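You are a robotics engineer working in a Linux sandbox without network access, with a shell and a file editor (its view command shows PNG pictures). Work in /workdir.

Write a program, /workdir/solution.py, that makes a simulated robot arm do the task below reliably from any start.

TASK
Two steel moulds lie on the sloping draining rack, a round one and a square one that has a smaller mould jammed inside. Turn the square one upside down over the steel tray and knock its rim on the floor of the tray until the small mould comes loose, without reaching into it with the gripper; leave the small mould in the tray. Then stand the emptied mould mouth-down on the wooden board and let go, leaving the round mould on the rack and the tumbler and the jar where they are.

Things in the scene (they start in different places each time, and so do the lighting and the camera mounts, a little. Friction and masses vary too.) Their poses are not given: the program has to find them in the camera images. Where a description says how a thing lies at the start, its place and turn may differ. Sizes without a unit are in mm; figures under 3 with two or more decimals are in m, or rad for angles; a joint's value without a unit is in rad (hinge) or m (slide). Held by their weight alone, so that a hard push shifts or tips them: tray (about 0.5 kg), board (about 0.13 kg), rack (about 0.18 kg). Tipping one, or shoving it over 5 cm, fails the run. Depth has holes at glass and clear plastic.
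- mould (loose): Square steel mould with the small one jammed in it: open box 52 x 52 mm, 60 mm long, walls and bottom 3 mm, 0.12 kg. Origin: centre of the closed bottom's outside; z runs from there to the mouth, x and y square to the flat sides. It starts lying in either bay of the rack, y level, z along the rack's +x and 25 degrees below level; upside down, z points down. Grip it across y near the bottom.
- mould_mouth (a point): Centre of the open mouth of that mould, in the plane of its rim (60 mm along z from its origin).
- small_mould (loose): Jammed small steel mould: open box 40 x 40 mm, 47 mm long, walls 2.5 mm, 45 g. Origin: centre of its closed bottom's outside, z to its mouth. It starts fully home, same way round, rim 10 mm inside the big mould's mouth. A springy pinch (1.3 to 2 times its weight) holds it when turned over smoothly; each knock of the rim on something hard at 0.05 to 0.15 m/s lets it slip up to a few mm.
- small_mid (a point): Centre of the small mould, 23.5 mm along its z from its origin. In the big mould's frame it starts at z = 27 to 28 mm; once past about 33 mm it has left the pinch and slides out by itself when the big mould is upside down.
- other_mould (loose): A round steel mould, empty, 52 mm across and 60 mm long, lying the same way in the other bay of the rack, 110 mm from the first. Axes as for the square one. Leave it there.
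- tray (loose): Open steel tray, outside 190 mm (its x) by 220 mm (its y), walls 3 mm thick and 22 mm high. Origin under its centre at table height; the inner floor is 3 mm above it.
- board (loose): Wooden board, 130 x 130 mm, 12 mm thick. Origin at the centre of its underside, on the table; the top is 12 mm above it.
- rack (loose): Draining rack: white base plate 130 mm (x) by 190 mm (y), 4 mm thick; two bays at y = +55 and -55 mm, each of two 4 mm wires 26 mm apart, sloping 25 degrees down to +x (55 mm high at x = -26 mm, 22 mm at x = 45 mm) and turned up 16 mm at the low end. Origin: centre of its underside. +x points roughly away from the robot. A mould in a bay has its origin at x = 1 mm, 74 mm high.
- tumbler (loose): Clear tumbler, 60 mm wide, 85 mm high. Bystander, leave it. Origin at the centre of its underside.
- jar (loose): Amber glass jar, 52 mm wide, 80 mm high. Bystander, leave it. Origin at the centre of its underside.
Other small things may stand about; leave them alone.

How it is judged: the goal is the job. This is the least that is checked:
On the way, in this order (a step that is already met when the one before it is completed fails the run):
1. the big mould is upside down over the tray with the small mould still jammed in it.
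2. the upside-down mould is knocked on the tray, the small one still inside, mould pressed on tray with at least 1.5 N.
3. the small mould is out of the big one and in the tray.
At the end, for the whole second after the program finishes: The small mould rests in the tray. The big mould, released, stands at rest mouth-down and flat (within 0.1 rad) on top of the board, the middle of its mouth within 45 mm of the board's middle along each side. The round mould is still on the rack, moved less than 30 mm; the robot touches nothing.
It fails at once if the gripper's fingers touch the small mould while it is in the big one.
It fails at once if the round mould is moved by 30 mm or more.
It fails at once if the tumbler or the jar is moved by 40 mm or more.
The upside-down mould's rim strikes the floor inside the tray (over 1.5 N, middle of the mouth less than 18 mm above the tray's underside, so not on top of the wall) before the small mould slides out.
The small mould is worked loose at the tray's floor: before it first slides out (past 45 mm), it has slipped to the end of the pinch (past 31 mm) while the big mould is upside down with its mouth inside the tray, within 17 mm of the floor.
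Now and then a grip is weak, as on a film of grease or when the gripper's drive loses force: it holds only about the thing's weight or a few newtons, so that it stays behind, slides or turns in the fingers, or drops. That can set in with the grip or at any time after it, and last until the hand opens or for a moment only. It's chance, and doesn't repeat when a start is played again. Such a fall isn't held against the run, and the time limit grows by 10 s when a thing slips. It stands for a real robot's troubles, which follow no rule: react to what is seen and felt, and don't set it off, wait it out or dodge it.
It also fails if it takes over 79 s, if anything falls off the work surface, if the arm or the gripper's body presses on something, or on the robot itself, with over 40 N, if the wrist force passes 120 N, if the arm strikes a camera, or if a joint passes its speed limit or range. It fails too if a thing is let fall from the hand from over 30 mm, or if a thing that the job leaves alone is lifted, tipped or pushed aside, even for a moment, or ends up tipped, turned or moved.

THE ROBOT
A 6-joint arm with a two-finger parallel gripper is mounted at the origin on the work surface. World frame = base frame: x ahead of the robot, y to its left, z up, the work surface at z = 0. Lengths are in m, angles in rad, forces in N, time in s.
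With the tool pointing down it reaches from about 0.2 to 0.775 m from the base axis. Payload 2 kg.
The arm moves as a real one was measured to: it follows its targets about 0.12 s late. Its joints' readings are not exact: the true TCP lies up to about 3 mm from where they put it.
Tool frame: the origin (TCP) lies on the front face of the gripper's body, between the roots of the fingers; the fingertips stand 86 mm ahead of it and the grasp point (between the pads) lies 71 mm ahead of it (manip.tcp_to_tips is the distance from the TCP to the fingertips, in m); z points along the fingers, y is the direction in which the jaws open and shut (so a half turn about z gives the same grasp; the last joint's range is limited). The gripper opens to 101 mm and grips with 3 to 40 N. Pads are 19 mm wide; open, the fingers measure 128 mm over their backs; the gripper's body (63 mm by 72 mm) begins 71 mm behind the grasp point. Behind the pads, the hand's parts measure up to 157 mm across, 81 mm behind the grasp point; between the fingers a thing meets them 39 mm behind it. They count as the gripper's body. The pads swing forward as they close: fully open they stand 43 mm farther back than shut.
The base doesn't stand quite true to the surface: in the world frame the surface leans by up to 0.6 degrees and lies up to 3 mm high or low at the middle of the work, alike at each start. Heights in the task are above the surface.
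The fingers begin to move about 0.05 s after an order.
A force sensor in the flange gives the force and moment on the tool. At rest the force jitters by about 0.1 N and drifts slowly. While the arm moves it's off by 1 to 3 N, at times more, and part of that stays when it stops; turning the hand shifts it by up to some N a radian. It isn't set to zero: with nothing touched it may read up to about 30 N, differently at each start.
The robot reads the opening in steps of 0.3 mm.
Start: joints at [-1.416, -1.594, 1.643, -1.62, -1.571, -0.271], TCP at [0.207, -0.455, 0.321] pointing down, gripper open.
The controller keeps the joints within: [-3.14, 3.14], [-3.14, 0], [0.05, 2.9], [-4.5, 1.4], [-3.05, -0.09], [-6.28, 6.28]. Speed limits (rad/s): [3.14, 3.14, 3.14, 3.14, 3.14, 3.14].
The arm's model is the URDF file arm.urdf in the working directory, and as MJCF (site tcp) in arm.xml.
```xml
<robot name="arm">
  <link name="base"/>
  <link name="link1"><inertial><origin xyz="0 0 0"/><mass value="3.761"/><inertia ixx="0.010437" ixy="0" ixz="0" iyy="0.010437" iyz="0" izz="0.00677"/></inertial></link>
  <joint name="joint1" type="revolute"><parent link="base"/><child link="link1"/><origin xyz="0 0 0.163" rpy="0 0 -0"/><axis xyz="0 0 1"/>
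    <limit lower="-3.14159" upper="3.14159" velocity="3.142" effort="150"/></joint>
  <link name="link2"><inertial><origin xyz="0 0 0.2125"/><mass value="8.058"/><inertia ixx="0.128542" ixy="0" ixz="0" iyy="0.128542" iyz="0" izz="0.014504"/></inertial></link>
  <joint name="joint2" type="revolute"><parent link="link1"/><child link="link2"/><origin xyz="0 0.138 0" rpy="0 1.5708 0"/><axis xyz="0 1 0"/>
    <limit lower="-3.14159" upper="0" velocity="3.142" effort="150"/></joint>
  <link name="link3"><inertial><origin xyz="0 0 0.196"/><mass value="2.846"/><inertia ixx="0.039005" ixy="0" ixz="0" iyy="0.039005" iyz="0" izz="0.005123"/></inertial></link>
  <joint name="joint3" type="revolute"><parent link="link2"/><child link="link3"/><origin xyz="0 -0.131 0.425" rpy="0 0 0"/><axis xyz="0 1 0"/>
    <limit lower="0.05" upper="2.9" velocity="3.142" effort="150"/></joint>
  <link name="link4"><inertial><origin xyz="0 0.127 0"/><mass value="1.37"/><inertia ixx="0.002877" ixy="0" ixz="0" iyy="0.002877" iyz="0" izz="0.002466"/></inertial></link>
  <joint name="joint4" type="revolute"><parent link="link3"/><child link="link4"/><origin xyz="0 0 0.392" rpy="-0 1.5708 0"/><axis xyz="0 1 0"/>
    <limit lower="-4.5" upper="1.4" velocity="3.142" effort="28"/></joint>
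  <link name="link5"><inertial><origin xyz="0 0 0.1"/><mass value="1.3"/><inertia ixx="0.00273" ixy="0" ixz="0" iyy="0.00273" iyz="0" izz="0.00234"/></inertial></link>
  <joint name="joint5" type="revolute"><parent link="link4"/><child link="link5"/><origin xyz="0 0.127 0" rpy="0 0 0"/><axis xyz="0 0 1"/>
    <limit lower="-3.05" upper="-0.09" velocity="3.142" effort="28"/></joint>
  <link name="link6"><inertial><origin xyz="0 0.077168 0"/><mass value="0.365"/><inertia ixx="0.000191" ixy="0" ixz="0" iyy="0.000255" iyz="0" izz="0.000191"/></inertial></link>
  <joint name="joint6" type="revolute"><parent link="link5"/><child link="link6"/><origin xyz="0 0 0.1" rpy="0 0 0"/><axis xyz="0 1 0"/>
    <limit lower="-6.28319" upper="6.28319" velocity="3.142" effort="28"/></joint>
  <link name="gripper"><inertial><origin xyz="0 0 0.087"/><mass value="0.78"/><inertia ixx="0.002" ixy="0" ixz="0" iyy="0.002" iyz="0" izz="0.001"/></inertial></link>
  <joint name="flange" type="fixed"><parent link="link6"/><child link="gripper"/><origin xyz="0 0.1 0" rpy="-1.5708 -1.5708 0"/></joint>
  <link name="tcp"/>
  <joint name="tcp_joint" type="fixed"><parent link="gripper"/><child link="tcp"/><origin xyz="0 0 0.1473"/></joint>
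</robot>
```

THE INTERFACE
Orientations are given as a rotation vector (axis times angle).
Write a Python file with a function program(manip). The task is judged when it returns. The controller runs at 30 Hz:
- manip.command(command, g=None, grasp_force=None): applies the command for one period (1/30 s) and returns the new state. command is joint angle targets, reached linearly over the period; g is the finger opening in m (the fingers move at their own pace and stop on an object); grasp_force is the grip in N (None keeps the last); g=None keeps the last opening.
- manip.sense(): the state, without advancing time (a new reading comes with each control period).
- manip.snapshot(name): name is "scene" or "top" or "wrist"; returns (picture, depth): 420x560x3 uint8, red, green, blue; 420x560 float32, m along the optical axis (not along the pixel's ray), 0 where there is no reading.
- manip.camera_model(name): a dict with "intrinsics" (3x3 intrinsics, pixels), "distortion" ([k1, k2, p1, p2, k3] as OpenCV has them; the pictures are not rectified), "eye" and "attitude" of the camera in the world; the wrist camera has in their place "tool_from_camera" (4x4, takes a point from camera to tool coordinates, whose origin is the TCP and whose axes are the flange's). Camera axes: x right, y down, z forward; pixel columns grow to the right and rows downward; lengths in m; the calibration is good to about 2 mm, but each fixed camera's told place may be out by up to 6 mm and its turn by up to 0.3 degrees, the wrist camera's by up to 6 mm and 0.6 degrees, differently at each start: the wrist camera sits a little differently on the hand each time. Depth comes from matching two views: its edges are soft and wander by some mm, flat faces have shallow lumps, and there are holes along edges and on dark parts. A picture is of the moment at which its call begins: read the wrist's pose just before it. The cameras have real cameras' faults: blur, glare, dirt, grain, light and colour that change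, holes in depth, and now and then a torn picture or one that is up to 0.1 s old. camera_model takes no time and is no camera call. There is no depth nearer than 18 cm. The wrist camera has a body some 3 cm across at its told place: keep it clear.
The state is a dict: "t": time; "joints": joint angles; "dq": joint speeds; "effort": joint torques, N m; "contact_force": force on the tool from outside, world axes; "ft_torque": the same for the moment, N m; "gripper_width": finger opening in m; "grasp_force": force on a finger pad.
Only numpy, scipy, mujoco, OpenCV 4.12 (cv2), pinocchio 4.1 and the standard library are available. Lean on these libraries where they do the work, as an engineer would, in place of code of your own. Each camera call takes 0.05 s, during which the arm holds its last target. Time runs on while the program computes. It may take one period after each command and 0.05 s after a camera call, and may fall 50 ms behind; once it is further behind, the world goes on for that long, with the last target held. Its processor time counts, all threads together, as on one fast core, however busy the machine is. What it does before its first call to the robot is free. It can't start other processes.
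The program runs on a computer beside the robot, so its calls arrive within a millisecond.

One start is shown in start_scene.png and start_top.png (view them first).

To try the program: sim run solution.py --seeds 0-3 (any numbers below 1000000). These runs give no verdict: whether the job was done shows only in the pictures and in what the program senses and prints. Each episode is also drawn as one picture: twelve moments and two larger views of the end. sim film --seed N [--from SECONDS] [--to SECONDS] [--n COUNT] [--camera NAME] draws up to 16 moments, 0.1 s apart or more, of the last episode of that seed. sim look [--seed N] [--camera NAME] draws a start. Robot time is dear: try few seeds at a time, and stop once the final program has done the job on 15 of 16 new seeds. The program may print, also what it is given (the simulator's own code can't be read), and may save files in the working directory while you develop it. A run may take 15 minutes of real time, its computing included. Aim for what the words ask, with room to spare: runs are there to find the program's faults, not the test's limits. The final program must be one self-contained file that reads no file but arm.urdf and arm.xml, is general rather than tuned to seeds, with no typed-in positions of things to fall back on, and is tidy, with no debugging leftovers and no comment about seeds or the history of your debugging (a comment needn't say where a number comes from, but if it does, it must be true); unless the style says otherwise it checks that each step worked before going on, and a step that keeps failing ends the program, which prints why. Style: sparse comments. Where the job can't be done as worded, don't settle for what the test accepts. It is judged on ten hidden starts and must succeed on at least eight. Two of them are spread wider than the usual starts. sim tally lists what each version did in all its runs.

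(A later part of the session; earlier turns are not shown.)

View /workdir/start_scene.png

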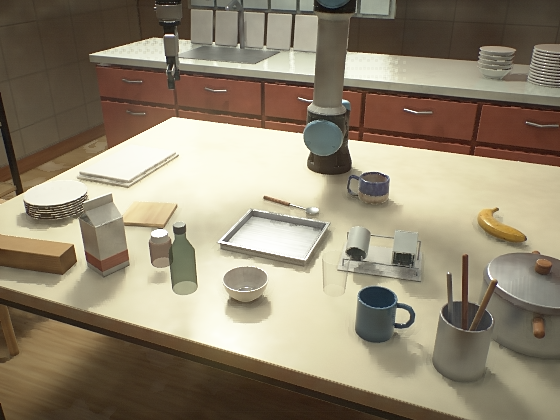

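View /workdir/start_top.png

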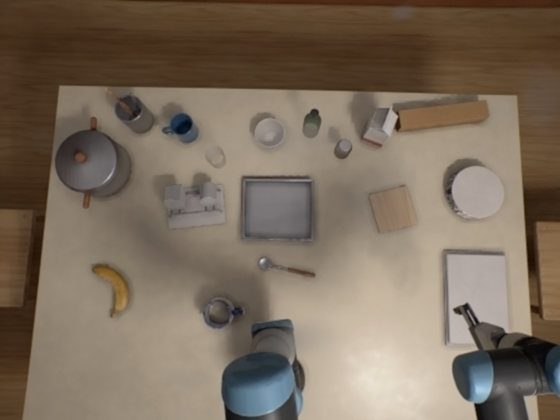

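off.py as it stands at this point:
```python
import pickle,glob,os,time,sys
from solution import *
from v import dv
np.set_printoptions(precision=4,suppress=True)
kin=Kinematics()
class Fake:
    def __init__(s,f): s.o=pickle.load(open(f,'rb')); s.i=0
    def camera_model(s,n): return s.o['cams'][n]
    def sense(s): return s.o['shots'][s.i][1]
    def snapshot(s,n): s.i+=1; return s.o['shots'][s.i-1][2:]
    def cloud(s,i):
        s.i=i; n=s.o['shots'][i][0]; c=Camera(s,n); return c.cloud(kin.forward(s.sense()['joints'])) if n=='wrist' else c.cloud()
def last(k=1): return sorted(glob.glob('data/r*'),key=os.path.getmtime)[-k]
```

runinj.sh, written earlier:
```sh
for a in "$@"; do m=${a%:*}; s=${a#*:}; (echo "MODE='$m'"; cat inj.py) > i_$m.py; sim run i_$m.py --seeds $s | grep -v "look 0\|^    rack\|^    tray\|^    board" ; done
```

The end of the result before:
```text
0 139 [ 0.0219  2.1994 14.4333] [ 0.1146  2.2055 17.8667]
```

```bash
cd /workdir; cp solution.py solution_dev.py; grep -v "# DEV" solution_dev.py > solution.py; sed -n '/^def find_rims/,$p' solution.py; awk 'length>120' solution.py
```

```text
def find_rims(cloud, near, radius):
    """Outlines of hollow things that stand about as tall as a mould."""
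    mask = (cloud[..., 2] > 0.045) & (apart(cloud, near) < radius)
    count, labels = cv2.connectedComponents(cv2.morphologyEx(np.uint8(mask), cv2.MORPH_CLOSE, np.ones((5, 5))))
    rims = []
    for label in range(1, count):
        points = cloud[mask & (labels == label)]
        if len(points) < 300 or (top := np.percentile(points[:, 2], 85)) > 0.085:
            continue
        points = points[points[:, 2] > top - 0.006]
        rim = outline(points, np.r_[points[0, :2], top], UP)
        if rim.length < WIDTH + 0.009 and np.mean(apart(points, rim.centre) < 0.012) < 0.02:
            # Thin walls look fatter in the depth than they are.
            rims.append(rim._replace(width=rim.width - 0.003, hollow=True))
    return rims


def mould_face(cloud, near, radius):
    """The square mould's upper face or rim; the round mould, the small one and round lids do not pass."""
    for finder in (find_faces, find_rims):
        faces = finder(cloud, near, radius)
        faces = [f for f in faces if abs(f.width - WIDTH) < 0.0055 and f.length < LENGTH + 0.006 and f.fill > 0.86]
        if faces:
            return max(faces, key=lambda f: f.fill)
    return None


def downhill(face):
    return face.along * -np.copysign(1, face.along[2])


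def mould_under_side(face, axis):
    R = np.c_[face.normal, np.cross(axis, face.normal), axis]
    return frame(R, face.centre - R @ (WIDTH / 2, 0, LENGTH / 2))


def grip(lean):
    """The hand in the mould's frame, leaning off its axis; steep grips sit higher to keep the palm clear."""
    return frame(about("y", -lean), (max(0, lean - 0.5) * 0.018, 0, GRIP_DEPTH))


class Job:
    def __init__(self, manip):
        self.kin = Kinematics()
        top, self.wrist = Camera(manip, "top"), Camera(manip, "wrist")
        self.arm = Arm(manip, self.kin)
        self.site = Survey(top, self.arm)
        self.set_clutter(self.site.clutter)
        self.tray_floor = self.site.tray[:3, 3] + TRAY_FLOOR * UP
        self.board_top = self.site.board[:3, 3] + BOARD_TOP * UP
        self.in_hand = None
        self.edge_bias = None
        self.blocked = []
        self.freed = False

    def set_clutter(self, points):
        self.clutter, self.obstacles = points, cKDTree(points)

    def run(self):
        mould, cloud = self.find_on_rack()
        for _ in range(6):
            try:
                if mould[2, 2] > 0.7:
                    self.lay_down(mould, cloud)
                else:
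                    self.pick(mould, cloud, EASY_LEAN)
                    if not self.freed:
                        self.knock_out()
                    self.carry_to(self.board_top)
                    self.set_down(self.board_top[2])
            except Retry as trouble:
                print(f"{self.arm.state['t']:.1f} s: {trouble}")
            self.withdraw()
            mould, cloud = self.find_again()
            if self.freed and self.stands_on_board(mould):
                return
        raise Failed("the mould would not stay gripped or placed")

    def stands_on_board(self, mould):
        mouth = seen_from(self.site.board, mould[:3, 3] + LENGTH * mould[:3, 2])
        return mould[2, 2] < -0.99 and np.abs(mouth[:2]).max() < 0.033 and abs(mouth[2] - BOARD_TOP) < 0.012

    def stands_in_tray(self, mould):
        mouth = seen_from(self.site.tray, mould[:3, 3] + LENGTH * mould[:3, 2])
        return mould[2, 2] < -0.97 and np.all(np.abs(mouth[:2]) < (0.07, 0.085))

    def choose(self, options, purpose, obstacles=None):
        """Of (penalty, hand poses, result) options, the result with the most room for the least penalty."""
        best = (np.inf, None)
        for cost, poses, result in sorted(options, key=lambda option: option[0]):
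            for T in poses:
                if cost < best[0]:
                    cost += self.kin.crowding(T, obstacles or self.obstacles)
            if cost < best[0]:
                best = (cost, result)
        if best[1] is None:
            raise Failed(f"no way to {purpose}")
        return best[1]

    def view(self, point, distance, directions):
        """Aim the wrist camera at a point from the first roomy (heading, dip)."""
        poses = [self.wrist.aimed_at(point, heading, np.radians(dip), distance) for heading, dip in directions]
        self.arm.swing(self.choose([(0.1 * i, [T], T) for i, T in enumerate(poses)], "look"), WIDE)
        self.arm.wait(0.3)

    def sight(self, near, radius):
        for _ in range(2):
            cloud = self.wrist.cloud(self.arm.pose)
            face = mould_face(cloud, near, radius)
            if face:
                break
        return face, cloud

    def find_on_rack(self):
        """See the mould from three sides, which also gives the error in the wrist camera's place."""
        near, radius, distance = (self.site.rack @ (0.04, 0, 0.085, 1))[:3], 0.13, 0.32
        ahead = bearing(self.site.rack[:3, 0])
        faces, turns = [], []
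        for turn, dips in ((-1.3, (90,)), (0, (100, 85, 72)), (0, (58, 66, 74, 82)), (0.7, (80,)), (-0.7, (80,))):
            directions = [(ahead + side * turn, dip) for side in (1, -1) for dip in dips]
            self.view(near, distance, directions + [(bearing(near), 60)])
            face, cloud = self.sight(near, radius)
            if face and not face.hollow and face.length > LENGTH - 0.005:
                faces.append(face)
                turns.append(self.arm.pose[:3, :3])
                near, radius, distance = face.centre, 0.06, 0.28
            if len(faces) == 3:
                break
        if not faces:
            raise Failed("cannot see the square mould on the rack")
        A = np.vstack([np.c_[np.eye(3), -R] for R in turns] + [0.2 * np.eye(6)[3:]])
        seen = np.ravel([face.centre for face in faces] + [np.zeros(3)])
        centre, error = np.split(np.linalg.lstsq(A, seen, rcond=None)[0], 2)
        self.wrist.mount[:3, 3] += error
        R = attitude(bearing(sum(downhill(face) for face in faces)), SLOPE)
        self.set_clutter(self.clutter[apart(self.clutter, centre - 0.011 * level(bearing(R[:, 2]))) > 0.055])
        return mould_under_side(faces[-1]._replace(centre=centre, normal=R[:, 0]), R[:, 2]), cloud

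    def find_again(self):
        """Look for the mould where it was last held, then round about."""
        last = self.arm.last_held
        places = [last, last] + [thing[:3, 3] for thing in (self.site.tray, self.site.rack, self.site.board)]
        for i, place in enumerate(places):
            near = np.r_[place[:2], 0.06]
            ahead = bearing(near) + (1.0 if i == 1 else 0.0)
            self.view(near, 0.34 if i == 0 else 0.42, [(ahead, 80), (ahead, 90), (ahead, 67)])
            face, cloud = self.sight(near, 0.2 if i == 0 else 0.28)
            if face:
                break
        else:
            raise Failed("cannot find the square mould any more")
        if apart(face.centre, near) > 0.04:
            self.view(face.centre, 0.30, [(bearing(face.centre), dip) for dip in (80, 90, 67)])
            closer, cloud = self.sight(face.centre, 0.06)
            face = closer or face
        if face.hollow:
            return frame(np.c_[face.along, np.cross(UP, face.along), UP], face.centre - LENGTH * UP), cloud
        if face.length - face.width < (LENGTH - WIDTH) / 2:
            return frame(np.c_[face.along, np.cross(face.along, face.normal), -face.normal], face.centre), cloud
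        return mould_under_side(face, self.mouth_direction(face)), cloud

    def mouth_direction(self, face):
        """Which way a lying mould opens: look at one end and see whether it is closed."""
        if downhill(face) @ self.site.rack[:3, :3] @ attitude(0, SLOPE)[:, 2] > 0.95 and face.centre[2] > 0.075:
            return downhill(face)
        middle = face.centre - face.normal * WIDTH / 2
        options = []
        for end in (face.along, -face.along):
            for heading, dip, penalty in ((0, 110, 0), (0, 100, 0.2), (np.pi, 30, 0.4)):
                T = self.wrist.aimed_at(middle + end * LENGTH / 2, bearing(end) + heading, np.radians(dip), 0.34)
                options.append((penalty + 0.1 * abs(wrap(heading_of(T) - heading_of(self.arm.target))), [T], (T, end)))
        T, end = self.choose(options, "see the mould's end")
        self.arm.swing(T)
        self.arm.wait(0.3)
        points = np.vstack([self.wrist.cloud(self.arm.pose).reshape(-1, 3) for _ in range(2)])
        on_bottom = np.abs(seen_from(mould_under_side(face, -end), points) - (0.005, 0, 0)) < (0.009, 0.013, 0.005)
        return -end if on_bottom.all(axis=1).sum() > 160 else end

    def pick(self, mould, cloud, best_lean):
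        arm, middle = self.arm, mould[:3, 3] + mould[:3, 2] * LENGTH / 2
        arm.last_held = middle
        points = cloud[::3, ::3].reshape(-1, 3)
        points = points[(points[:, 2] > 0.018) & (apart(points, middle) < 0.2)]
        others = np.abs(seen_from(mould, points) - (0, 0, LENGTH / 2)).max(axis=1) > 0.045
        obstacles = cKDTree(np.vstack([self.clutter, thinned(points[others])]))
        options = []
        for quarter in range(4):
            for lean in best_lean + np.radians([-8, 0, 8, 16, 24, 32]):
                G = mould @ frame(about("z", quarter * np.pi / 2)) @ grip(lean)
                if G[2, 2] < -0.6 and G[2, 0] > -0.9 * np.sin(lean) - 0.15 and abs(G[2, 1]) < 0.5:
                    penalty = 1.2 * abs(lean - best_lean) + 0.15 * abs(wrap(heading_of(G) - bearing(middle)))
                    penalty += 2 * sum(np.abs(G - tried)[:3, :3].max() < 0.2 for tried in self.blocked)
                    before = shifted(G, -0.06 * G[:3, 2])
                    options.append((penalty, [G, before, shifted(before, 0.09 * UP)], (G, before, lean)))
        G, before, lean = self.choose(options, "grip the mould", obstacles)
        if abs(wrap(heading_of(G) - heading_of(arm.target))) > 0.8:
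            arm.swing(shifted(before, 0.09 * UP))
        arm.move(before, opening=AJAR)
        if not arm.move(G, speed=0.07, force_limit=10):
            self.blocked.append(G)
            raise Retry("the fingers met something on the way in")
        arm.wait(0.15)
        for _ in range(2):
            if abs(arm.fingers(SHUT) - WIDTH) < 0.004 and arm.state["grasp_force"] > GRIP_FORCE / 2:
                self.in_hand, arm.holding = np.linalg.inv(grip(lean)), True
                if self.edge_bias is None:
                    self.edge_bias = np.clip(self.silhouette()[0], -6, 6)
                return
            arm.fingers(AJAR)
        raise Retry("the fingers did not close firmly on the mould")

    def mould(self):
        return self.arm.target @ self.in_hand

    def resting(self, spot, heading, dip=np.pi / 2):
        """The hand pose that rests the held mould on a spot, mouth-down unless a dip is given."""
        mould = frame(attitude(heading, dip))
        box = corners(mould)
        return shifted(mould, spot - np.r_[box[:, :2].mean(axis=0), box[:, 2].min()]) @ np.linalg.inv(self.in_hand)

    def lay_down(self, mould, cloud):
        """A mould that has landed mouth-up takes two turns: this one lays it on its side."""
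        end_for_end = mould @ frame(about("y", np.pi), (0, 0, LENGTH))
        spot = self.board_top if self.freed else self.tray_floor
        self.pick(end_for_end, cloud, STEEP_LEAN)
        self.carry_to(spot, dip=0.0)
        self.set_down(spot[2])

    def carry_to(self, spot, dip=np.pi / 2):
        """Carry the mould as it lies to above a spot and turn it there; True if it shifted in the fingers."""
        arm, start = self.arm, self.arm.target
        route = np.linspace(start[:3, 3], spot, 30)
        below = self.clutter[cKDTree(route[:, :2]).query(self.clutter[:, :2], distance_upper_bound=0.1)[0] < 0.068]
        lowest = corners(self.mould())[:, 2].min()
        rise = max(0.03 * (lowest < 0.05), np.max(below[:, 2], initial=0.035) + 0.02 - lowest)
        raised, options = shifted(start, rise * UP), []
        for turn in np.radians(np.arange(-180, 180, 15)):
            arrived = frame(about("z", turn) @ start[:3, :3], (*spot[:2], raised[2, 3]))
            heading = heading_of(arrived)
            down = self.resting(spot, heading, dip)
            penalty = 0.1 * abs(turn) + 0.15 * abs(wrap(heading - bearing(spot)))
            poses = [down, shifted(down, 0.08 * UP - 0.03 * down[:3, 2]), arrived]
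            poses += [between(raised, arrived, u) for u in (0.25, 0.5, 0.75)]
            if dip == 0:
                poses.append(frame(attitude(heading + np.pi, STEEP_LEAN), down[:3, 3]))
            options.append((penalty, poses, (arrived, heading)))
        arrived, heading = self.choose(options, "turn the mould there")
        if rise > 0.002:
            arm.move(raised, speed=0.09)
        arm.move(arrived, speed=0.24)
        moved = self.check_seat()
        arm.move(self.resting(spot + (HOVER + 0.01 * moved) * UP, heading, dip), spin=0.8)
        if self.check_seat():
            moved = True
            arm.move(self.resting(spot + (HOVER + 0.01) * UP, heading, dip), spin=0.8)
        return moved

    def silhouette(self):
        """Rows by which the held mould's rim lies off its expected place, and what shows of its side."""
        hand = self.arm.pose
        box = self.wrist.pixels(corners(self.in_hand))
        col = int(box[:, 0].mean())
        band = self.wrist.cloud(hand)[:240, col - 20:col + 20]
        low, band = band[..., 2] < self.site.table(hand[:3, 3]) + 0.03, seen_from(hand, band)
        # The held mould is mostly too near to give depth, so it shows as a hole in the background.
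        background = low | (np.linalg.norm(band, axis=2) > 0.08)
        edge = np.percentile(240 - background[::-1].argmax(axis=0), 70)
        side = band[int(edge) + 4:][~background[int(edge) + 4:]]
        return edge - box[:, 1].min(), side[np.isfinite(side[:, 0]), ::2]

    def check_seat(self):
        """Has the mould shifted in the fingers? If so, update how it is held."""
        self.arm.wait(0.25)
        for _ in range(2):
            shift, side = self.silhouette()
            shift -= self.edge_bias
            if abs(shift) < 7:
                return False
        if len(side) > 100 and np.ptp(side, axis=0).max() > 0.010:
            axis = np.linalg.eigh(np.cov(side.T))[1][:, 1]
            R = about("y", np.arctan(axis[0] / axis[1]))
            p = np.insert(side, 1, 0, axis=1) @ R
            self.in_hand = frame(R, R @ (np.median(p[:, 0]) - WIDTH / 2, 0, p[:, 2].max() + 0.003 - LENGTH))
        elif shift > 20:
            R = about("y", np.arctan2(*-self.arm.pose[2, [0, 2]]))
            self.in_hand = frame(R, -GRIP_DEPTH * R[:, 2])
        return True

    def set_down(self, floor):
        """Lower the mould onto a surface by touch and let go."""
        arm = self.arm
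        gap = corners(self.mould())[:, 2].min() - floor
        lowest = max(floor + 0.023, arm.target[2, 3] - gap - 0.018)
        if gap > 0.018:
            arm.move(shifted(arm.target, (0.016 - gap) * UP), speed=0.04, force_limit=5)
        if arm.touch_down(lowest) is None:
            print("no touch was felt while setting the mould down")
        arm.wait(0.2)
        arm.holding = False
        arm.fingers(AJAR)

    def withdraw(self):
        arm = self.arm
        arm.holding = False
        arm.fingers(AJAR)
        back = shifted(arm.target, 0.02 * UP - 0.03 * arm.target[:3, 2])
        arm.move(back)
        upright = frame(attitude(heading_of(back), np.pi / 2), back[:3, 3])
        arm.move(at_height(between(back, upright, 0.7), max(back[2, 3], 0.19)), opening=WIDE)

    def knock_out(self):
        arm = self.arm
        floor = self.tray_floor[2]
        if self.stands_in_tray(self.mould()):
            # The small mould may be loose already, so knock where it stands.
            spot = (self.mould() @ (0, 0, LENGTH, 1))[:3]
        else:
            spot = self.tray_floor
            if self.carry_to(spot):
                self.set_down(floor)
                raise Retry("the mould shifted in the fingers")
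        down = self.resting(spot, heading_of(arm.target))
        for _ in range(3):
            arm.move(shifted(down, 0.017 * UP), speed=0.05, force_limit=8)
            touch = arm.touch_down(down[2, 3] - 0.014)
            if touch is None or not self.knock(touch):
                self.set_down(floor)
                raise Retry("the knocks did not land firmly")
            arm.move(shifted(touch, 0.072 * UP), speed=0.06)
            if self.small_mould_in_tray():
                self.freed = True
                return
            down = touch
        raise Failed("the small mould would not come out")

    def knock(self, touch):
        """Knock until the small mould's weight is gone, or a round is over; False if the knocks go soft."""
        arm = self.arm
        arm.move(shifted(touch, KNOCK_RISE * UP))
        force, moment = arm.wait(0.5)
        lever = np.cross(touch[:3, 2] * FLANGE_TO_PAD, UP)
        stroke = np.r_[np.linspace(KNOCK_RISE, -KNOCK_LEAD, 7)[1:], np.linspace(-KNOCK_LEAD, KNOCK_RISE, 4)[1:]]
        loads, soft, creep = [moment @ lever / (lever @ lever)], 0, 0.0
        for _ in range(14):
            blow = 0
            for z in stroke:
                arm.servo(shifted(touch, (z - creep) * UP))
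                blow = max(blow, arm.state["contact_force"][2] - force[2])
            force, moment = arm.wait(0.5)
            loads.append(moment @ lever / (lever @ lever))
            relief = loads[-1] - max(loads[-4:-1])
            soft = soft + 1 if blow < 7 else 0
            if soft == 2:
                return False
            if not soft and relief > 0.7 * SMALL_WEIGHT:
                break
            # Each knock drives the mould a little way into the fingers.
            if not soft and blow < 38:
                creep = min(creep + 0.0002 + 0.00004 * (38 - blow), 0.003)
        return True

    def small_mould_in_tray(self):
        """With the mould lifted clear, look under it and, failing that, over the whole tray."""
        arm = self.arm
        lifted = arm.target
        overview = frame(attitude(heading_of(lifted), np.radians(108)), self.tray_floor + 0.19 * UP)
        for T in (lifted, overview):
            if T is overview:
                arm.move(overview)
            arm.wait(0.25)
            points = self.wrist.cloud(arm.pose).reshape(-1, 3)
            points = points[(np.abs(seen_from(self.site.tray, points) - (0, 0, 0.045)) < (0.085, 0.1, 0.013)).all(axis=1)]
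            if len(points) > 300:
                self.set_clutter(np.vstack([self.clutter, thinned(points)]))
                return True
        arm.move(lifted)
        return False


def program(manip):
    try:
        Job(manip).run()
        print("Done: the small mould is in the tray and the square one stands on the board.")
    except Failed as reason:
        print(f"Stopped: {reason}.")
            points = points[(np.abs(seen_from(self.site.tray, points) - (0, 0, 0.045)) < (0.085, 0.1, 0.013)).all(axis=1)]
```

```bash
cd /workdir; python - <<'E'
s=open('solution.py').read()
def rep(a,b):
    global s
    assert s.count(a)==1,a
    s=s.replace(a,b)
a=s.index("    def small_mould_in_tray"); b=s.index("def program")
s=s[:a]+'''    def small_mould_in_tray(self):
        """With the mould lifted clear, look under it and, failing that, over the whole tray."""
        if self.sees_small_mould():
            return True
        lifted = self.arm.target
        self.arm.move(frame(attitude(heading_of(lifted), np.radians(108)), self.tray_floor + 0.19 * UP))
        if self.sees_small_mould():
            return True
        self.arm.move(lifted)
        return False

    def sees_small_mould(self):
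        self.arm.wait(0.25)
        points = self.wrist.cloud(self.arm.pose).reshape(-1, 3)
        points = points[(np.abs(seen_from(self.site.tray, points)) < (0.085, 0.1, 0.07)).all(axis=1)]
        if len(points) < 1000:
            return False
        height = points[:, 2] - np.percentile(points[:, 2], 30)
        points = points[(height > 0.029) & (height < 0.055)]
        if len(points) < 300:
            return False
        self.set_clutter(np.vstack([self.clutter, thinned(points)]))
        return True


'''+s[b:]
rep('''                print(f"{self.arm.state['t']:.1f} s: {trouble}")''','''                self.report(trouble)''')
rep('''            print("no touch was felt''','''            self.report("no touch was felt''')
rep('''    def set_clutter(''','''    def report(self, message):
        print(f"{self.arm.state['t']:.1f} s: {message}")

    def set_clutter(''')
rep('''                self.freed = True
''','''                self.report("the small mould is in the tray")
                self.freed = True
''')
rep("        for _ in range(14):\n","        for count in range(1, 15):\n")
rep('''SMALL_WEIGHT:
                break''','''SMALL_WEIGHT:
                self.report(f"the load got lighter after {count} knocks")
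                break''')
rep('''        return True

    def set_down''','''        self.report("the mould has shifted in the fingers")
        return True

    def set_down''')
rep('raise Retry("the mould shifted in the fingers")','raise Retry("put the mould down to grip it anew")')
rep('''    def pick(self, mould, cloud, best_lean):
''','''    def pick(self, mould, cloud, best_lean):
        """Grip the mould across its sides near the bottom, from the roomiest direction."""
''')
open('solution.py','w').write(s)
E
sim run solution.py --seeds 100-107
```

```text
seed 100: ran (30.11 s, 0.76 s of it while the program computed)
  peaks (forces smoothed over 0.04 s; joint_speed as a share of its limit): {'wrist_N': 36.41, 'joint_speed': 0.69}
  printed:
    20.0 s: the load got lighter after 6 knocks
    21.3 s: the small mould is in the tray
    Done: the small mould is in the tray and the square one stands on the board.
seed 101: ran (31.01 s, 0.66 s of it while the program computed)
  peaks (forces smoothed over 0.04 s; joint_speed as a share of its limit): {'wrist_N': 30.25, 'joint_speed': 0.67}
  printed:
    20.8 s: the load got lighter after 8 knocks
    22.1 s: the small mould is in the tray
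    Done: the small mould is in the tray and the square one stands on the board.
seed 102: ran (29.62 s, 0.41 s of it while the program computed)
  peaks (forces smoothed over 0.04 s; joint_speed as a share of its limit): {'wrist_N': 39.63, 'joint_speed': 0.67}
  printed:
    19.3 s: the load got lighter after 7 knocks
    20.6 s: the small mould is in the tray
    Done: the small mould is in the tray and the square one stands on the board.
seed 103: ran (32.06 s, 0.68 s of it while the program computed)
  peaks (forces smoothed over 0.04 s; joint_speed as a share of its limit): {'wrist_N': 45.72, 'joint_speed': 0.69}
  printed:
    22.3 s: the load got lighter after 10 knocks
    23.6 s: the small mould is in the tray
    Done: the small mould is in the tray and the square one stands on the board.
seed 104: ran (31.92 s, 0.5 s of it while the program computed)
  peaks (forces smoothed over 0.04 s; joint_speed as a share of its limit): {'wrist_N': 27.63, 'joint_speed': 0.69}
  printed:
    21.3 s: the load got lighter after 8 knocks
    22.6 s: the small mould is in the tray
    Done: the small mould is in the tray and the square one stands on the board.
seed 105: ran (28.53 s, 0.48 s of it while the program computed)
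  peaks (forces smoothed over 0.04 s; joint_speed as a share of its limit): {'wrist_N': 26.93, 'joint_speed': 0.68}
  printed:
    18.7 s: the load got lighter after 6 knocks
    20.0 s: the small mould is in the tray
    Done: the small mould is in the tray and the square one stands on the board.
seed 106: ran (29.31 s, 0.69 s of it while the program computed)
  peaks (forces smoothed over 0.04 s; joint_speed as a share of its limit): {'wrist_N': 29.68, 'joint_speed': 0.68}
  printed:
    18.9 s: the load got lighter after 5 knocks
    20.2 s: the small mould is in the tray
    Done: the small mould is in the tray and the square one stands on the board.
seed 107: ran (30.77 s, 0.66 s of it while the program computed)
  peaks (forces smoothed over 0.04 s; joint_speed as a share of its limit): {'wrist_N': 32.27, 'joint_speed': 0.67}
  printed:
    20.3 s: the load got lighter after 9 knocks
    21.6 s: the small mould is in the tray
    Done: the small mould is in the tray and the square one stands on the board.
seed 100 drawn, picture: /workdir/pics/film_28_100.png
seed 101 drawn, picture: /workdir/pics/film_28_101.png
seed 102 drawn, picture: /workdir/pics/film_28_102.png
seed 103 drawn, picture: /workdir/pics/film_28_103.png
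seed 104 drawn, picture: /workdir/pics/film_28_104.png
seed 105 drawn, picture: /workdir/pics/film_28_105.png
seed 106 drawn, picture: /workdir/pics/film_28_106.png
seed 107 drawn, picture: /workdir/pics/film_28_107.png
8 run
```

```bash
cd /workdir; cat > mont.py <<'E'
import cv2,numpy as np,glob,sys,os
T=[]
for s in range(int(sys.argv[1]),int(sys.argv[2])+1):
    I=cv2.imread(max(glob.glob(f'pics/film_*_{s}.png'),key=os.path.getmtime))
    a=np.vstack([I[:225,:300],I[450:675,900:]]); t=np.hstack([a,I[675:,:600]]); cv2.putText(t,str(s),(400,30),0,1,(0,0,255),2); T.append(t)
cv2.imwrite('m.png',np.vstack([np.hstack(T[i:i+2]) for i in range(0,len(T),2)]))
E
python mont.py 100 107
```

View /workdir/m.png

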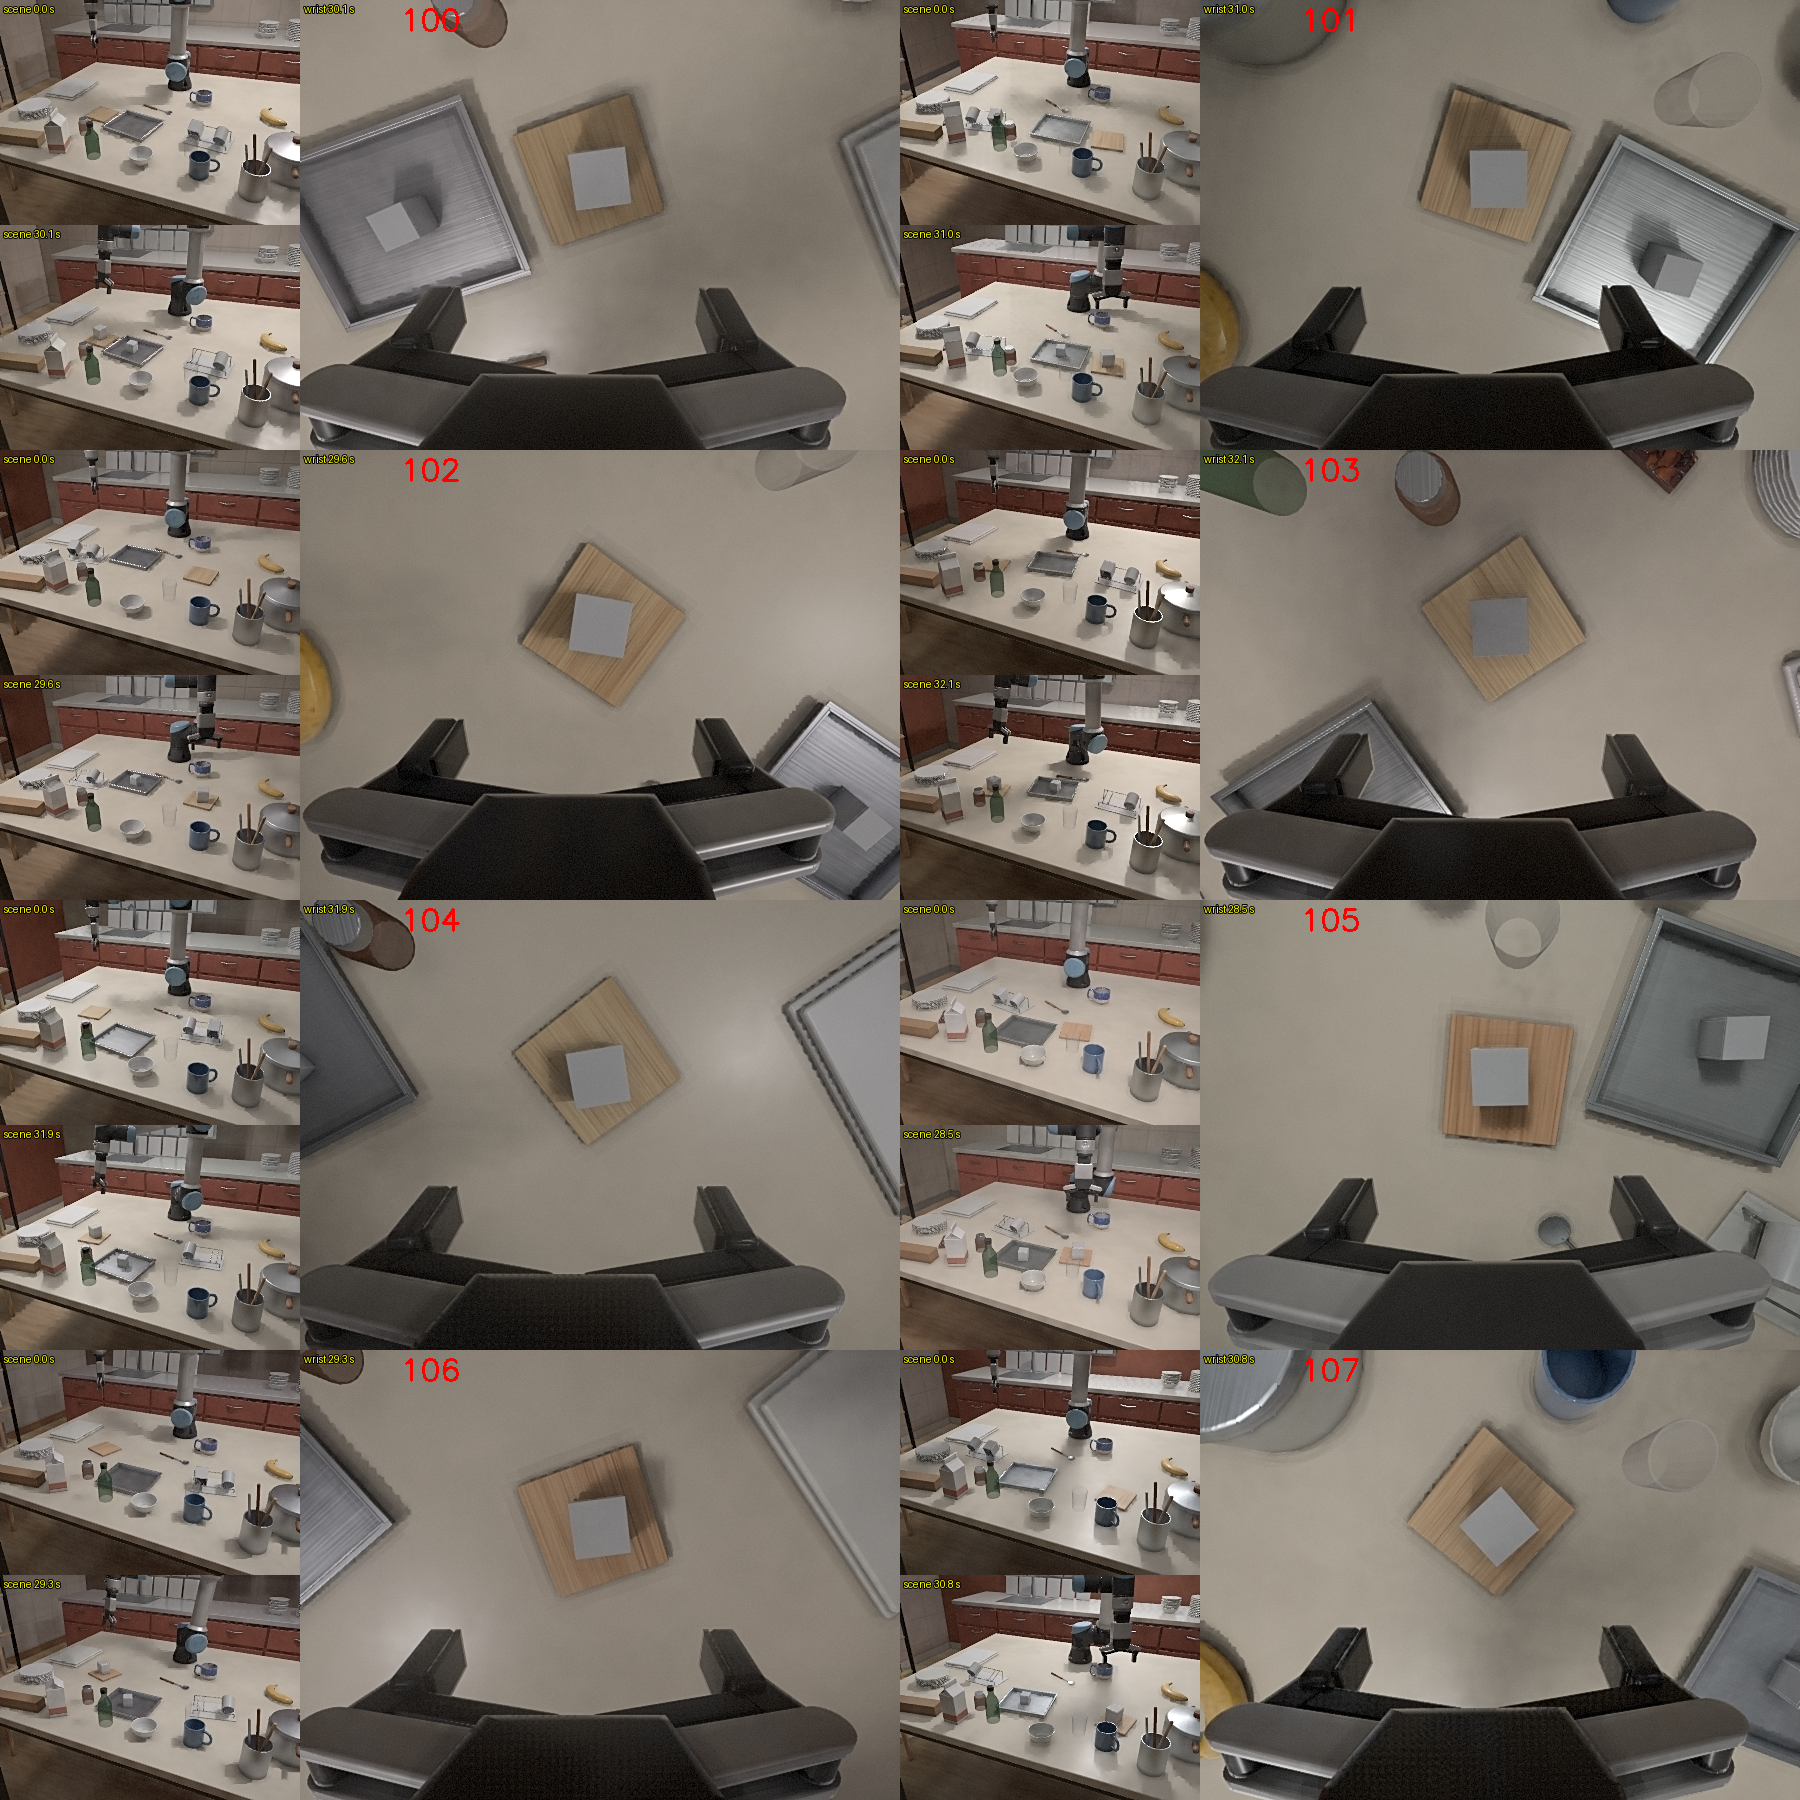

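```bash
cd /workdir; sim run solution.py --seeds 108-115 | grep -v drawn; python mont.py 108 115; python - <<'E'
from off import *
for f in sorted(glob.glob('data/r*'),key=os.path.getmtime)[2:]:
    L=Fake(f).o['log']; i=next(k for k,(q,s) in enumerate(L) if s['grasp_force']>20)
    F=np.array([s['contact_force'] for q,s in L[i-10:i+45]]); F-=F[:5].mean(0)
    print(f,'max sideways %.1f  fz range %.1f..%.1f  end %.1f'%(np.hypot(F[:35,0],F[:35,1]).max(),F[:,2].min(),F[:,2].max(),F[-10:,2].mean()))
E
```

View /workdir/m.png

```text
seed 108: ran (28.34 s, 0.72 s of it while the program computed)
  peaks (forces smoothed over 0.04 s; joint_speed as a share of its limit): {'wrist_N': 39.68, 'joint_speed': 0.67}
  printed:
    18.5 s: the load got lighter after 6 knocks
    19.8 s: the small mould is in the tray
    Done: the small mould is in the tray and the square one stands on the board.
seed 109: ran (32.75 s, 0.73 s of it while the program computed)
  peaks (forces smoothed over 0.04 s; joint_speed as a share of its limit): {'wrist_N': 28.43, 'joint_speed': 0.69}
  printed:
    22.0 s: the load got lighter after 8 knocks
    23.3 s: the small mould is in the tray
    Done: the small mould is in the tray and the square one stands on the board.
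seed 110: ran (32.17 s, 0.76 s of it while the program computed)
  peaks (forces smoothed over 0.04 s; joint_speed as a share of its limit): {'wrist_N': 33.01, 'joint_speed': 0.69}
  printed:
    21.2 s: the load got lighter after 8 knocks
    22.5 s: the small mould is in the tray
    Done: the small mould is in the tray and the square one stands on the board.
seed 111: ran (29.21 s, 0.62 s of it while the program computed)
  peaks (forces smoothed over 0.04 s; joint_speed as a share of its limit): {'wrist_N': 29.35, 'joint_speed': 0.67}
  printed:
    19.6 s: the load got lighter after 7 knocks
    20.9 s: the small mould is in the tray
    Done: the small mould is in the tray and the square one stands on the board.
seed 112: ran (32.41 s, 0.53 s of it while the program computed)
  peaks (forces smoothed over 0.04 s; joint_speed as a share of its limit): {'wrist_N': 31.68, 'joint_speed': 0.68}
  printed:
    21.6 s: the load got lighter after 7 knocks
    22.9 s: the small mould is in the tray
    Done: the small mould is in the tray and the square one stands on the board.
seed 113: ran (35.96 s, 0.64 s of it while the program computed)
  peaks (forces smoothed over 0.04 s; joint_speed as a share of its limit): {'wrist_N': 46.31, 'joint_speed': 0.68}
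  printed:
    24.8 s: the load got lighter after 12 knocks
    26.1 s: the small mould is in the tray
    Done: the small mould is in the tray and the square one stands on the board.
seed 114: ran (32.87 s, 0.65 s of it while the program computed)
  peaks (forces smoothed over 0.04 s; joint_speed as a share of its limit): {'wrist_N': 33.3, 'joint_speed': 0.67}
  printed:
    22.1 s: the load got lighter after 9 knocks
    23.4 s: the small mould is in the tray
    Done: the small mould is in the tray and the square one stands on the board.
seed 115: ran (26.92 s, 0.57 s of it while the program computed)
  peaks (forces smoothed over 0.04 s; joint_speed as a share of its limit): {'wrist_N': 36.62, 'joint_speed': 0.67}
  printed:
    17.0 s: the load got lighter after 4 knocks
    18.3 s: the small mould is in the tray
    Done: the small mould is in the tray and the square one stands on the board.
8 run
data/r3_4923.pkl max sideways 4.3  fz range -2.8..5.0  end -0.8
data/r4_4922.pkl max sideways 4.3  fz range -2.7..4.3  end -1.3
data/r5_7221.pkl max sideways 5.9  fz range -3.5..3.0  end -1.2
data/r6_7218.pkl max sideways 5.5  fz range -3.0..4.2  end -1.2
data/r7_7220.pkl max sideways 4.5  fz range -3.1..2.9  end -2.1
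data/r8_7223.pkl max sideways 6.5  fz range -3.5..3.7  end -2.2
data/r9_12556.pkl max sideways 7.1  fz range -3.9..3.5  end -1.8
data/r10_13879.pkl max sideways 4.2  fz range -3.5..4.9  end -1.1
data/r11_15351.pkl max sideways 3.7  fz range -2.6..3.0  end -1.3
data/r12_16561.pkl max sideways 4.3  fz range -0.9..2.8  end -0.1
data/r13_19356.pkl max sideways 4.2  fz range -3.2..2.8  end -2.1
data/r14_20694.pkl max sideways 6.3  fz range -3.6..4.9  end -1.6
data/r15_22096.pkl max sideways 4.3  fz range -3.4..3.3  end -0.8
data/r16_23600.pkl max sideways 4.3  fz range -3.1..2.5  end -1.9
data/r17_25018.pkl max sideways 5.8  fz range -3.3..3.6  end -0.3
data/r18_26449.pkl max sideways 6.3  fz range -3.0..5.8  end -0.3
```

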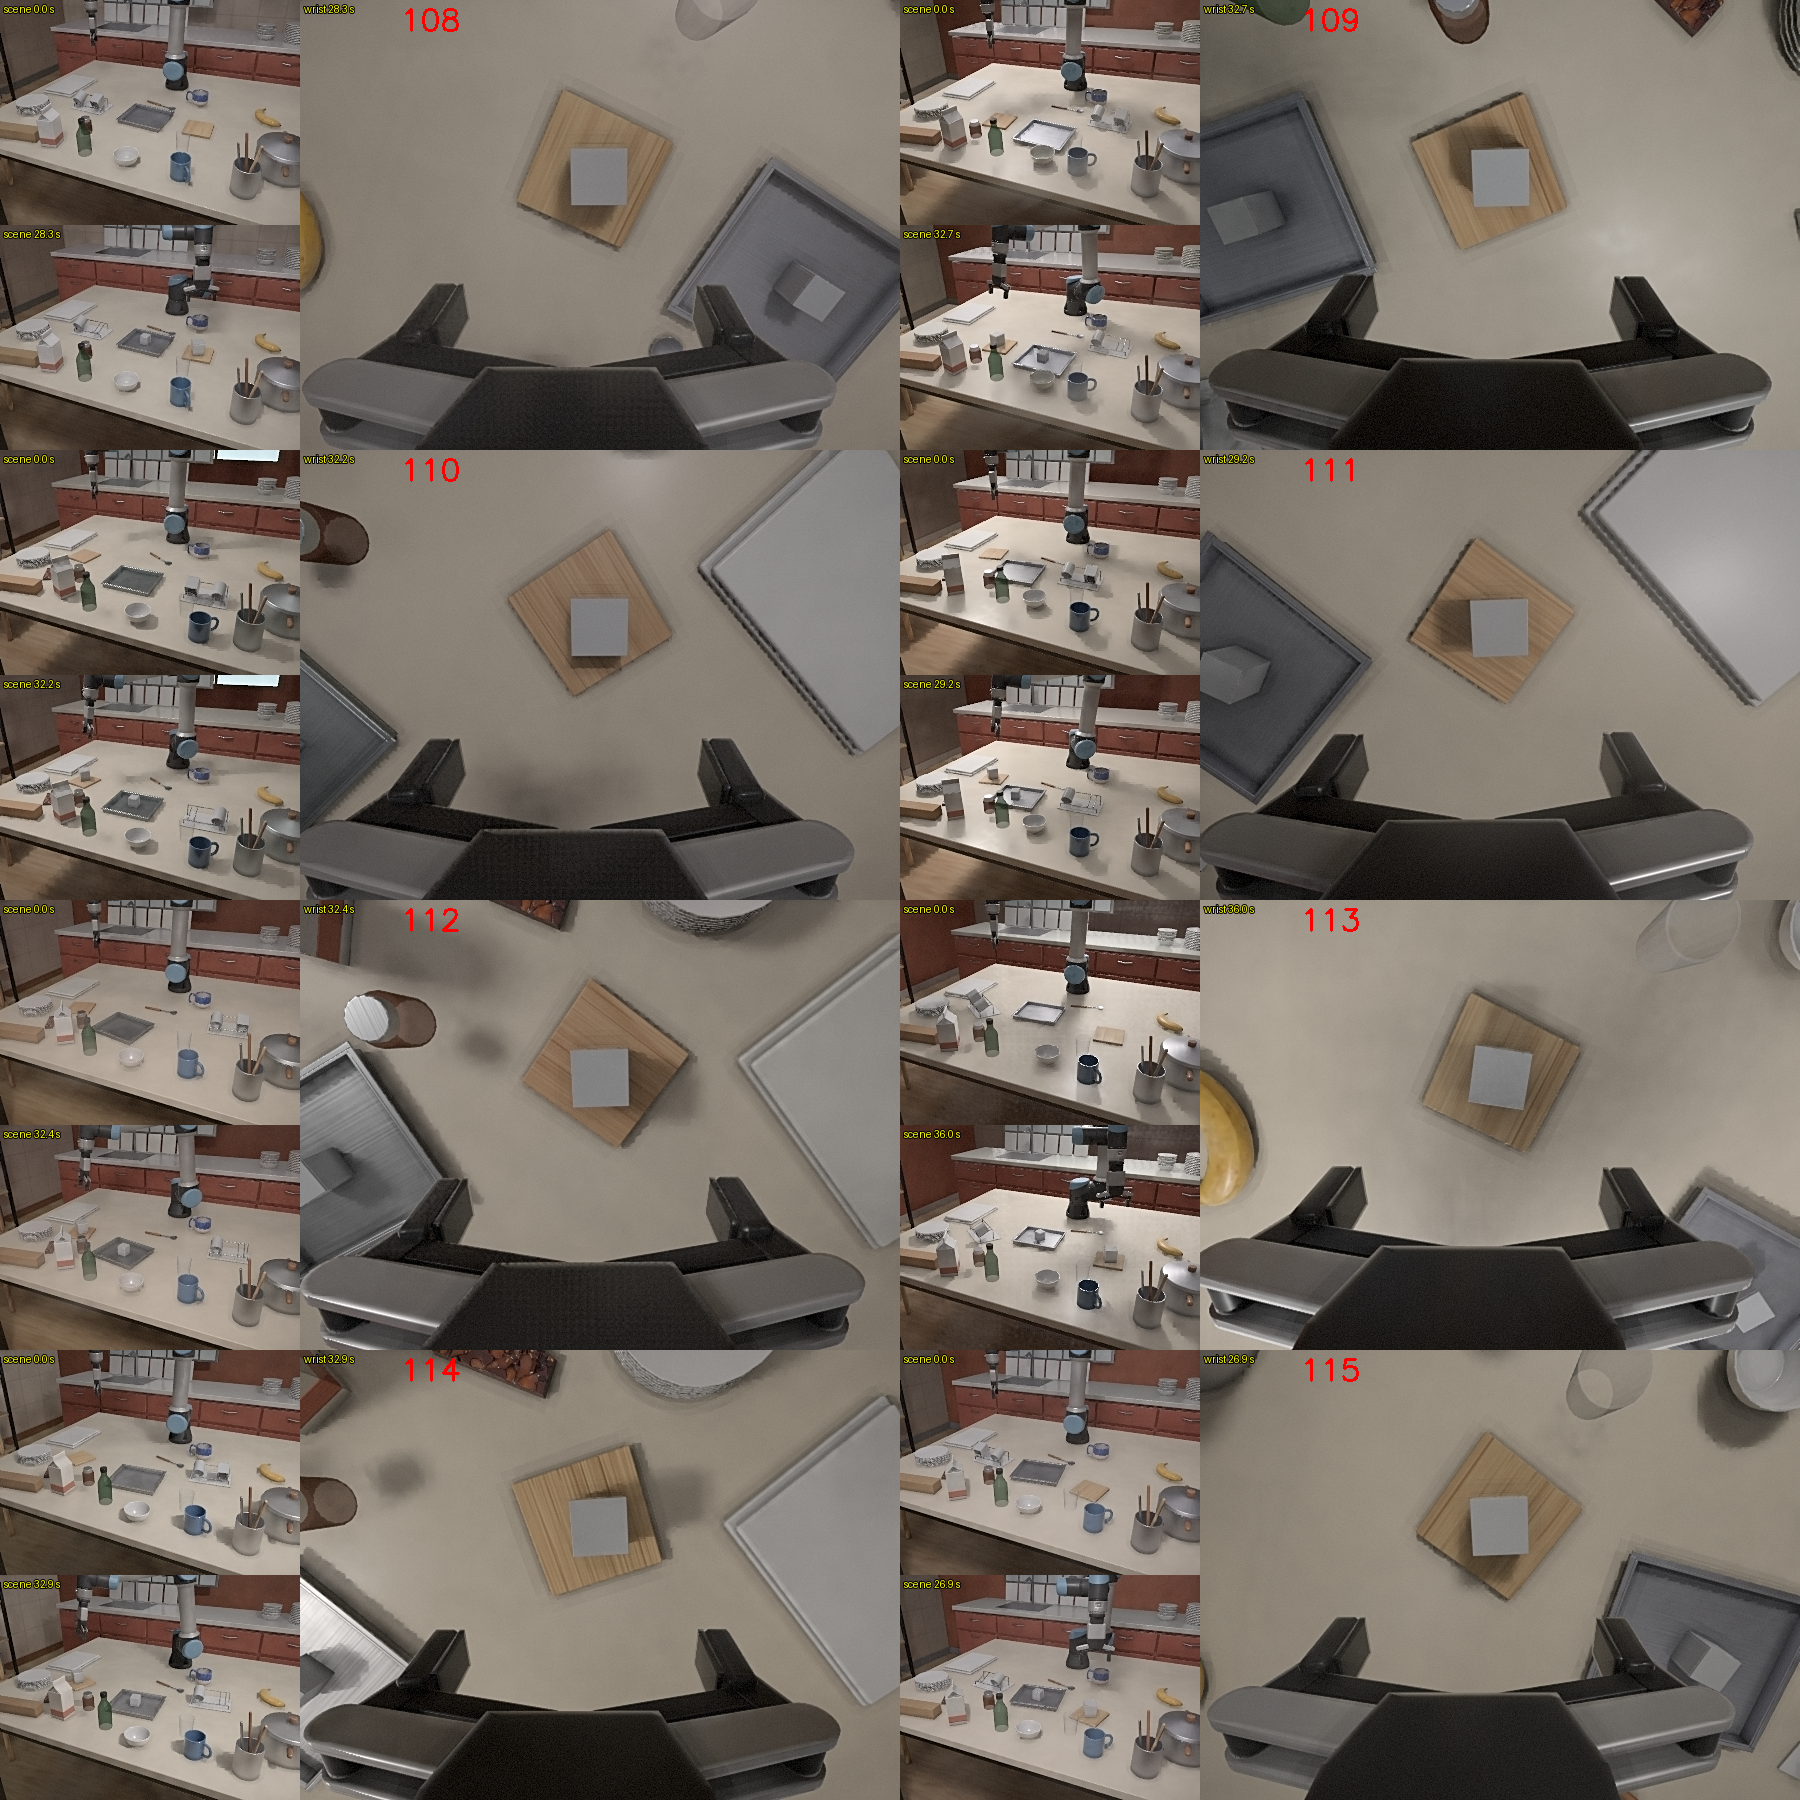

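```bash
cd /workdir; sim tally solution.py; grep -n "DEV\|seed\|open(" solution.py; awk 'length>120' solution.py; wc -l solution.py; mkdir -p dev; mv probe.py v.py v2.py t1.py t2.py dev.py off.py tr.py show.py inj.py i_*.py gap.py reach.py mont.py runinj.sh solution_dev.py m.png data dev/; ls
```

```text
versions 1-3: 9 runs
version 4, i_knock.py: 1 runs, on seeds 6; peak wrist force 29 N, highest fall 0 mm, largest shift of a thing to be left alone 0 mm
version 5, i_carry.py: 1 runs, on seeds 7; peak wrist force 4 N, highest fall 32 mm, largest shift of a thing to be left alone 0 mm
version 6, i_turn.py: 1 runs, on seeds 8; peak wrist force 40 N, highest fall 57 mm, largest shift of a thing to be left alone 0 mm
version 7, i_behind.py: 1 runs, on seeds 9; peak wrist force 26 N, highest fall 1 mm, largest shift of a thing to be left alone 0 mm
version 8, gap.py: 1 runs, on seeds 3; peak wrist force 17 N, highest fall 0 mm, largest shift of a thing to be left alone 0 mm
version 9, i_carry.py: 1 runs, on seeds 7; peak wrist force 33 N, highest fall 22 mm, largest shift of a thing to be left alone 0 mm
version 10, i_lie.py: 1 runs, on seeds 10; peak wrist force 33 N, highest fall 0 mm, largest shift of a thing to be left alone 0 mm
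version 11, i_fast.py: 1 runs, on seeds 7; peak wrist force 38 N, highest fall 34 mm, largest shift of a thing to be left alone 0 mm
version 12, i_board.py: 1 runs, on seeds 11; peak wrist force 42 N, highest fall 43 mm, largest shift of a thing to be left alone 0 mm
version 13, i_early.py: 1 runs, on seeds 12; peak wrist force 40 N, highest fall 19 mm, largest shift of a thing to be left alone 0 mm
version 14, i_carry.py: 1 runs, on seeds 13; peak wrist force 31 N, highest fall 33 mm, largest shift of a thing to be left alone 0 mm
version 15, solution.py as it stands: 16 runs, on seeds 100-115; peak wrist force 46 N, highest fall 1 mm, largest shift of a thing to be left alone 0 mm
406:    """Flat, upward patches at about a mould's height, grown from a grid of seed pixels."""
833 solution.py
arm.urdf
arm.xml
dev
pics
solution.py
start_scene.png
start_top.png
```

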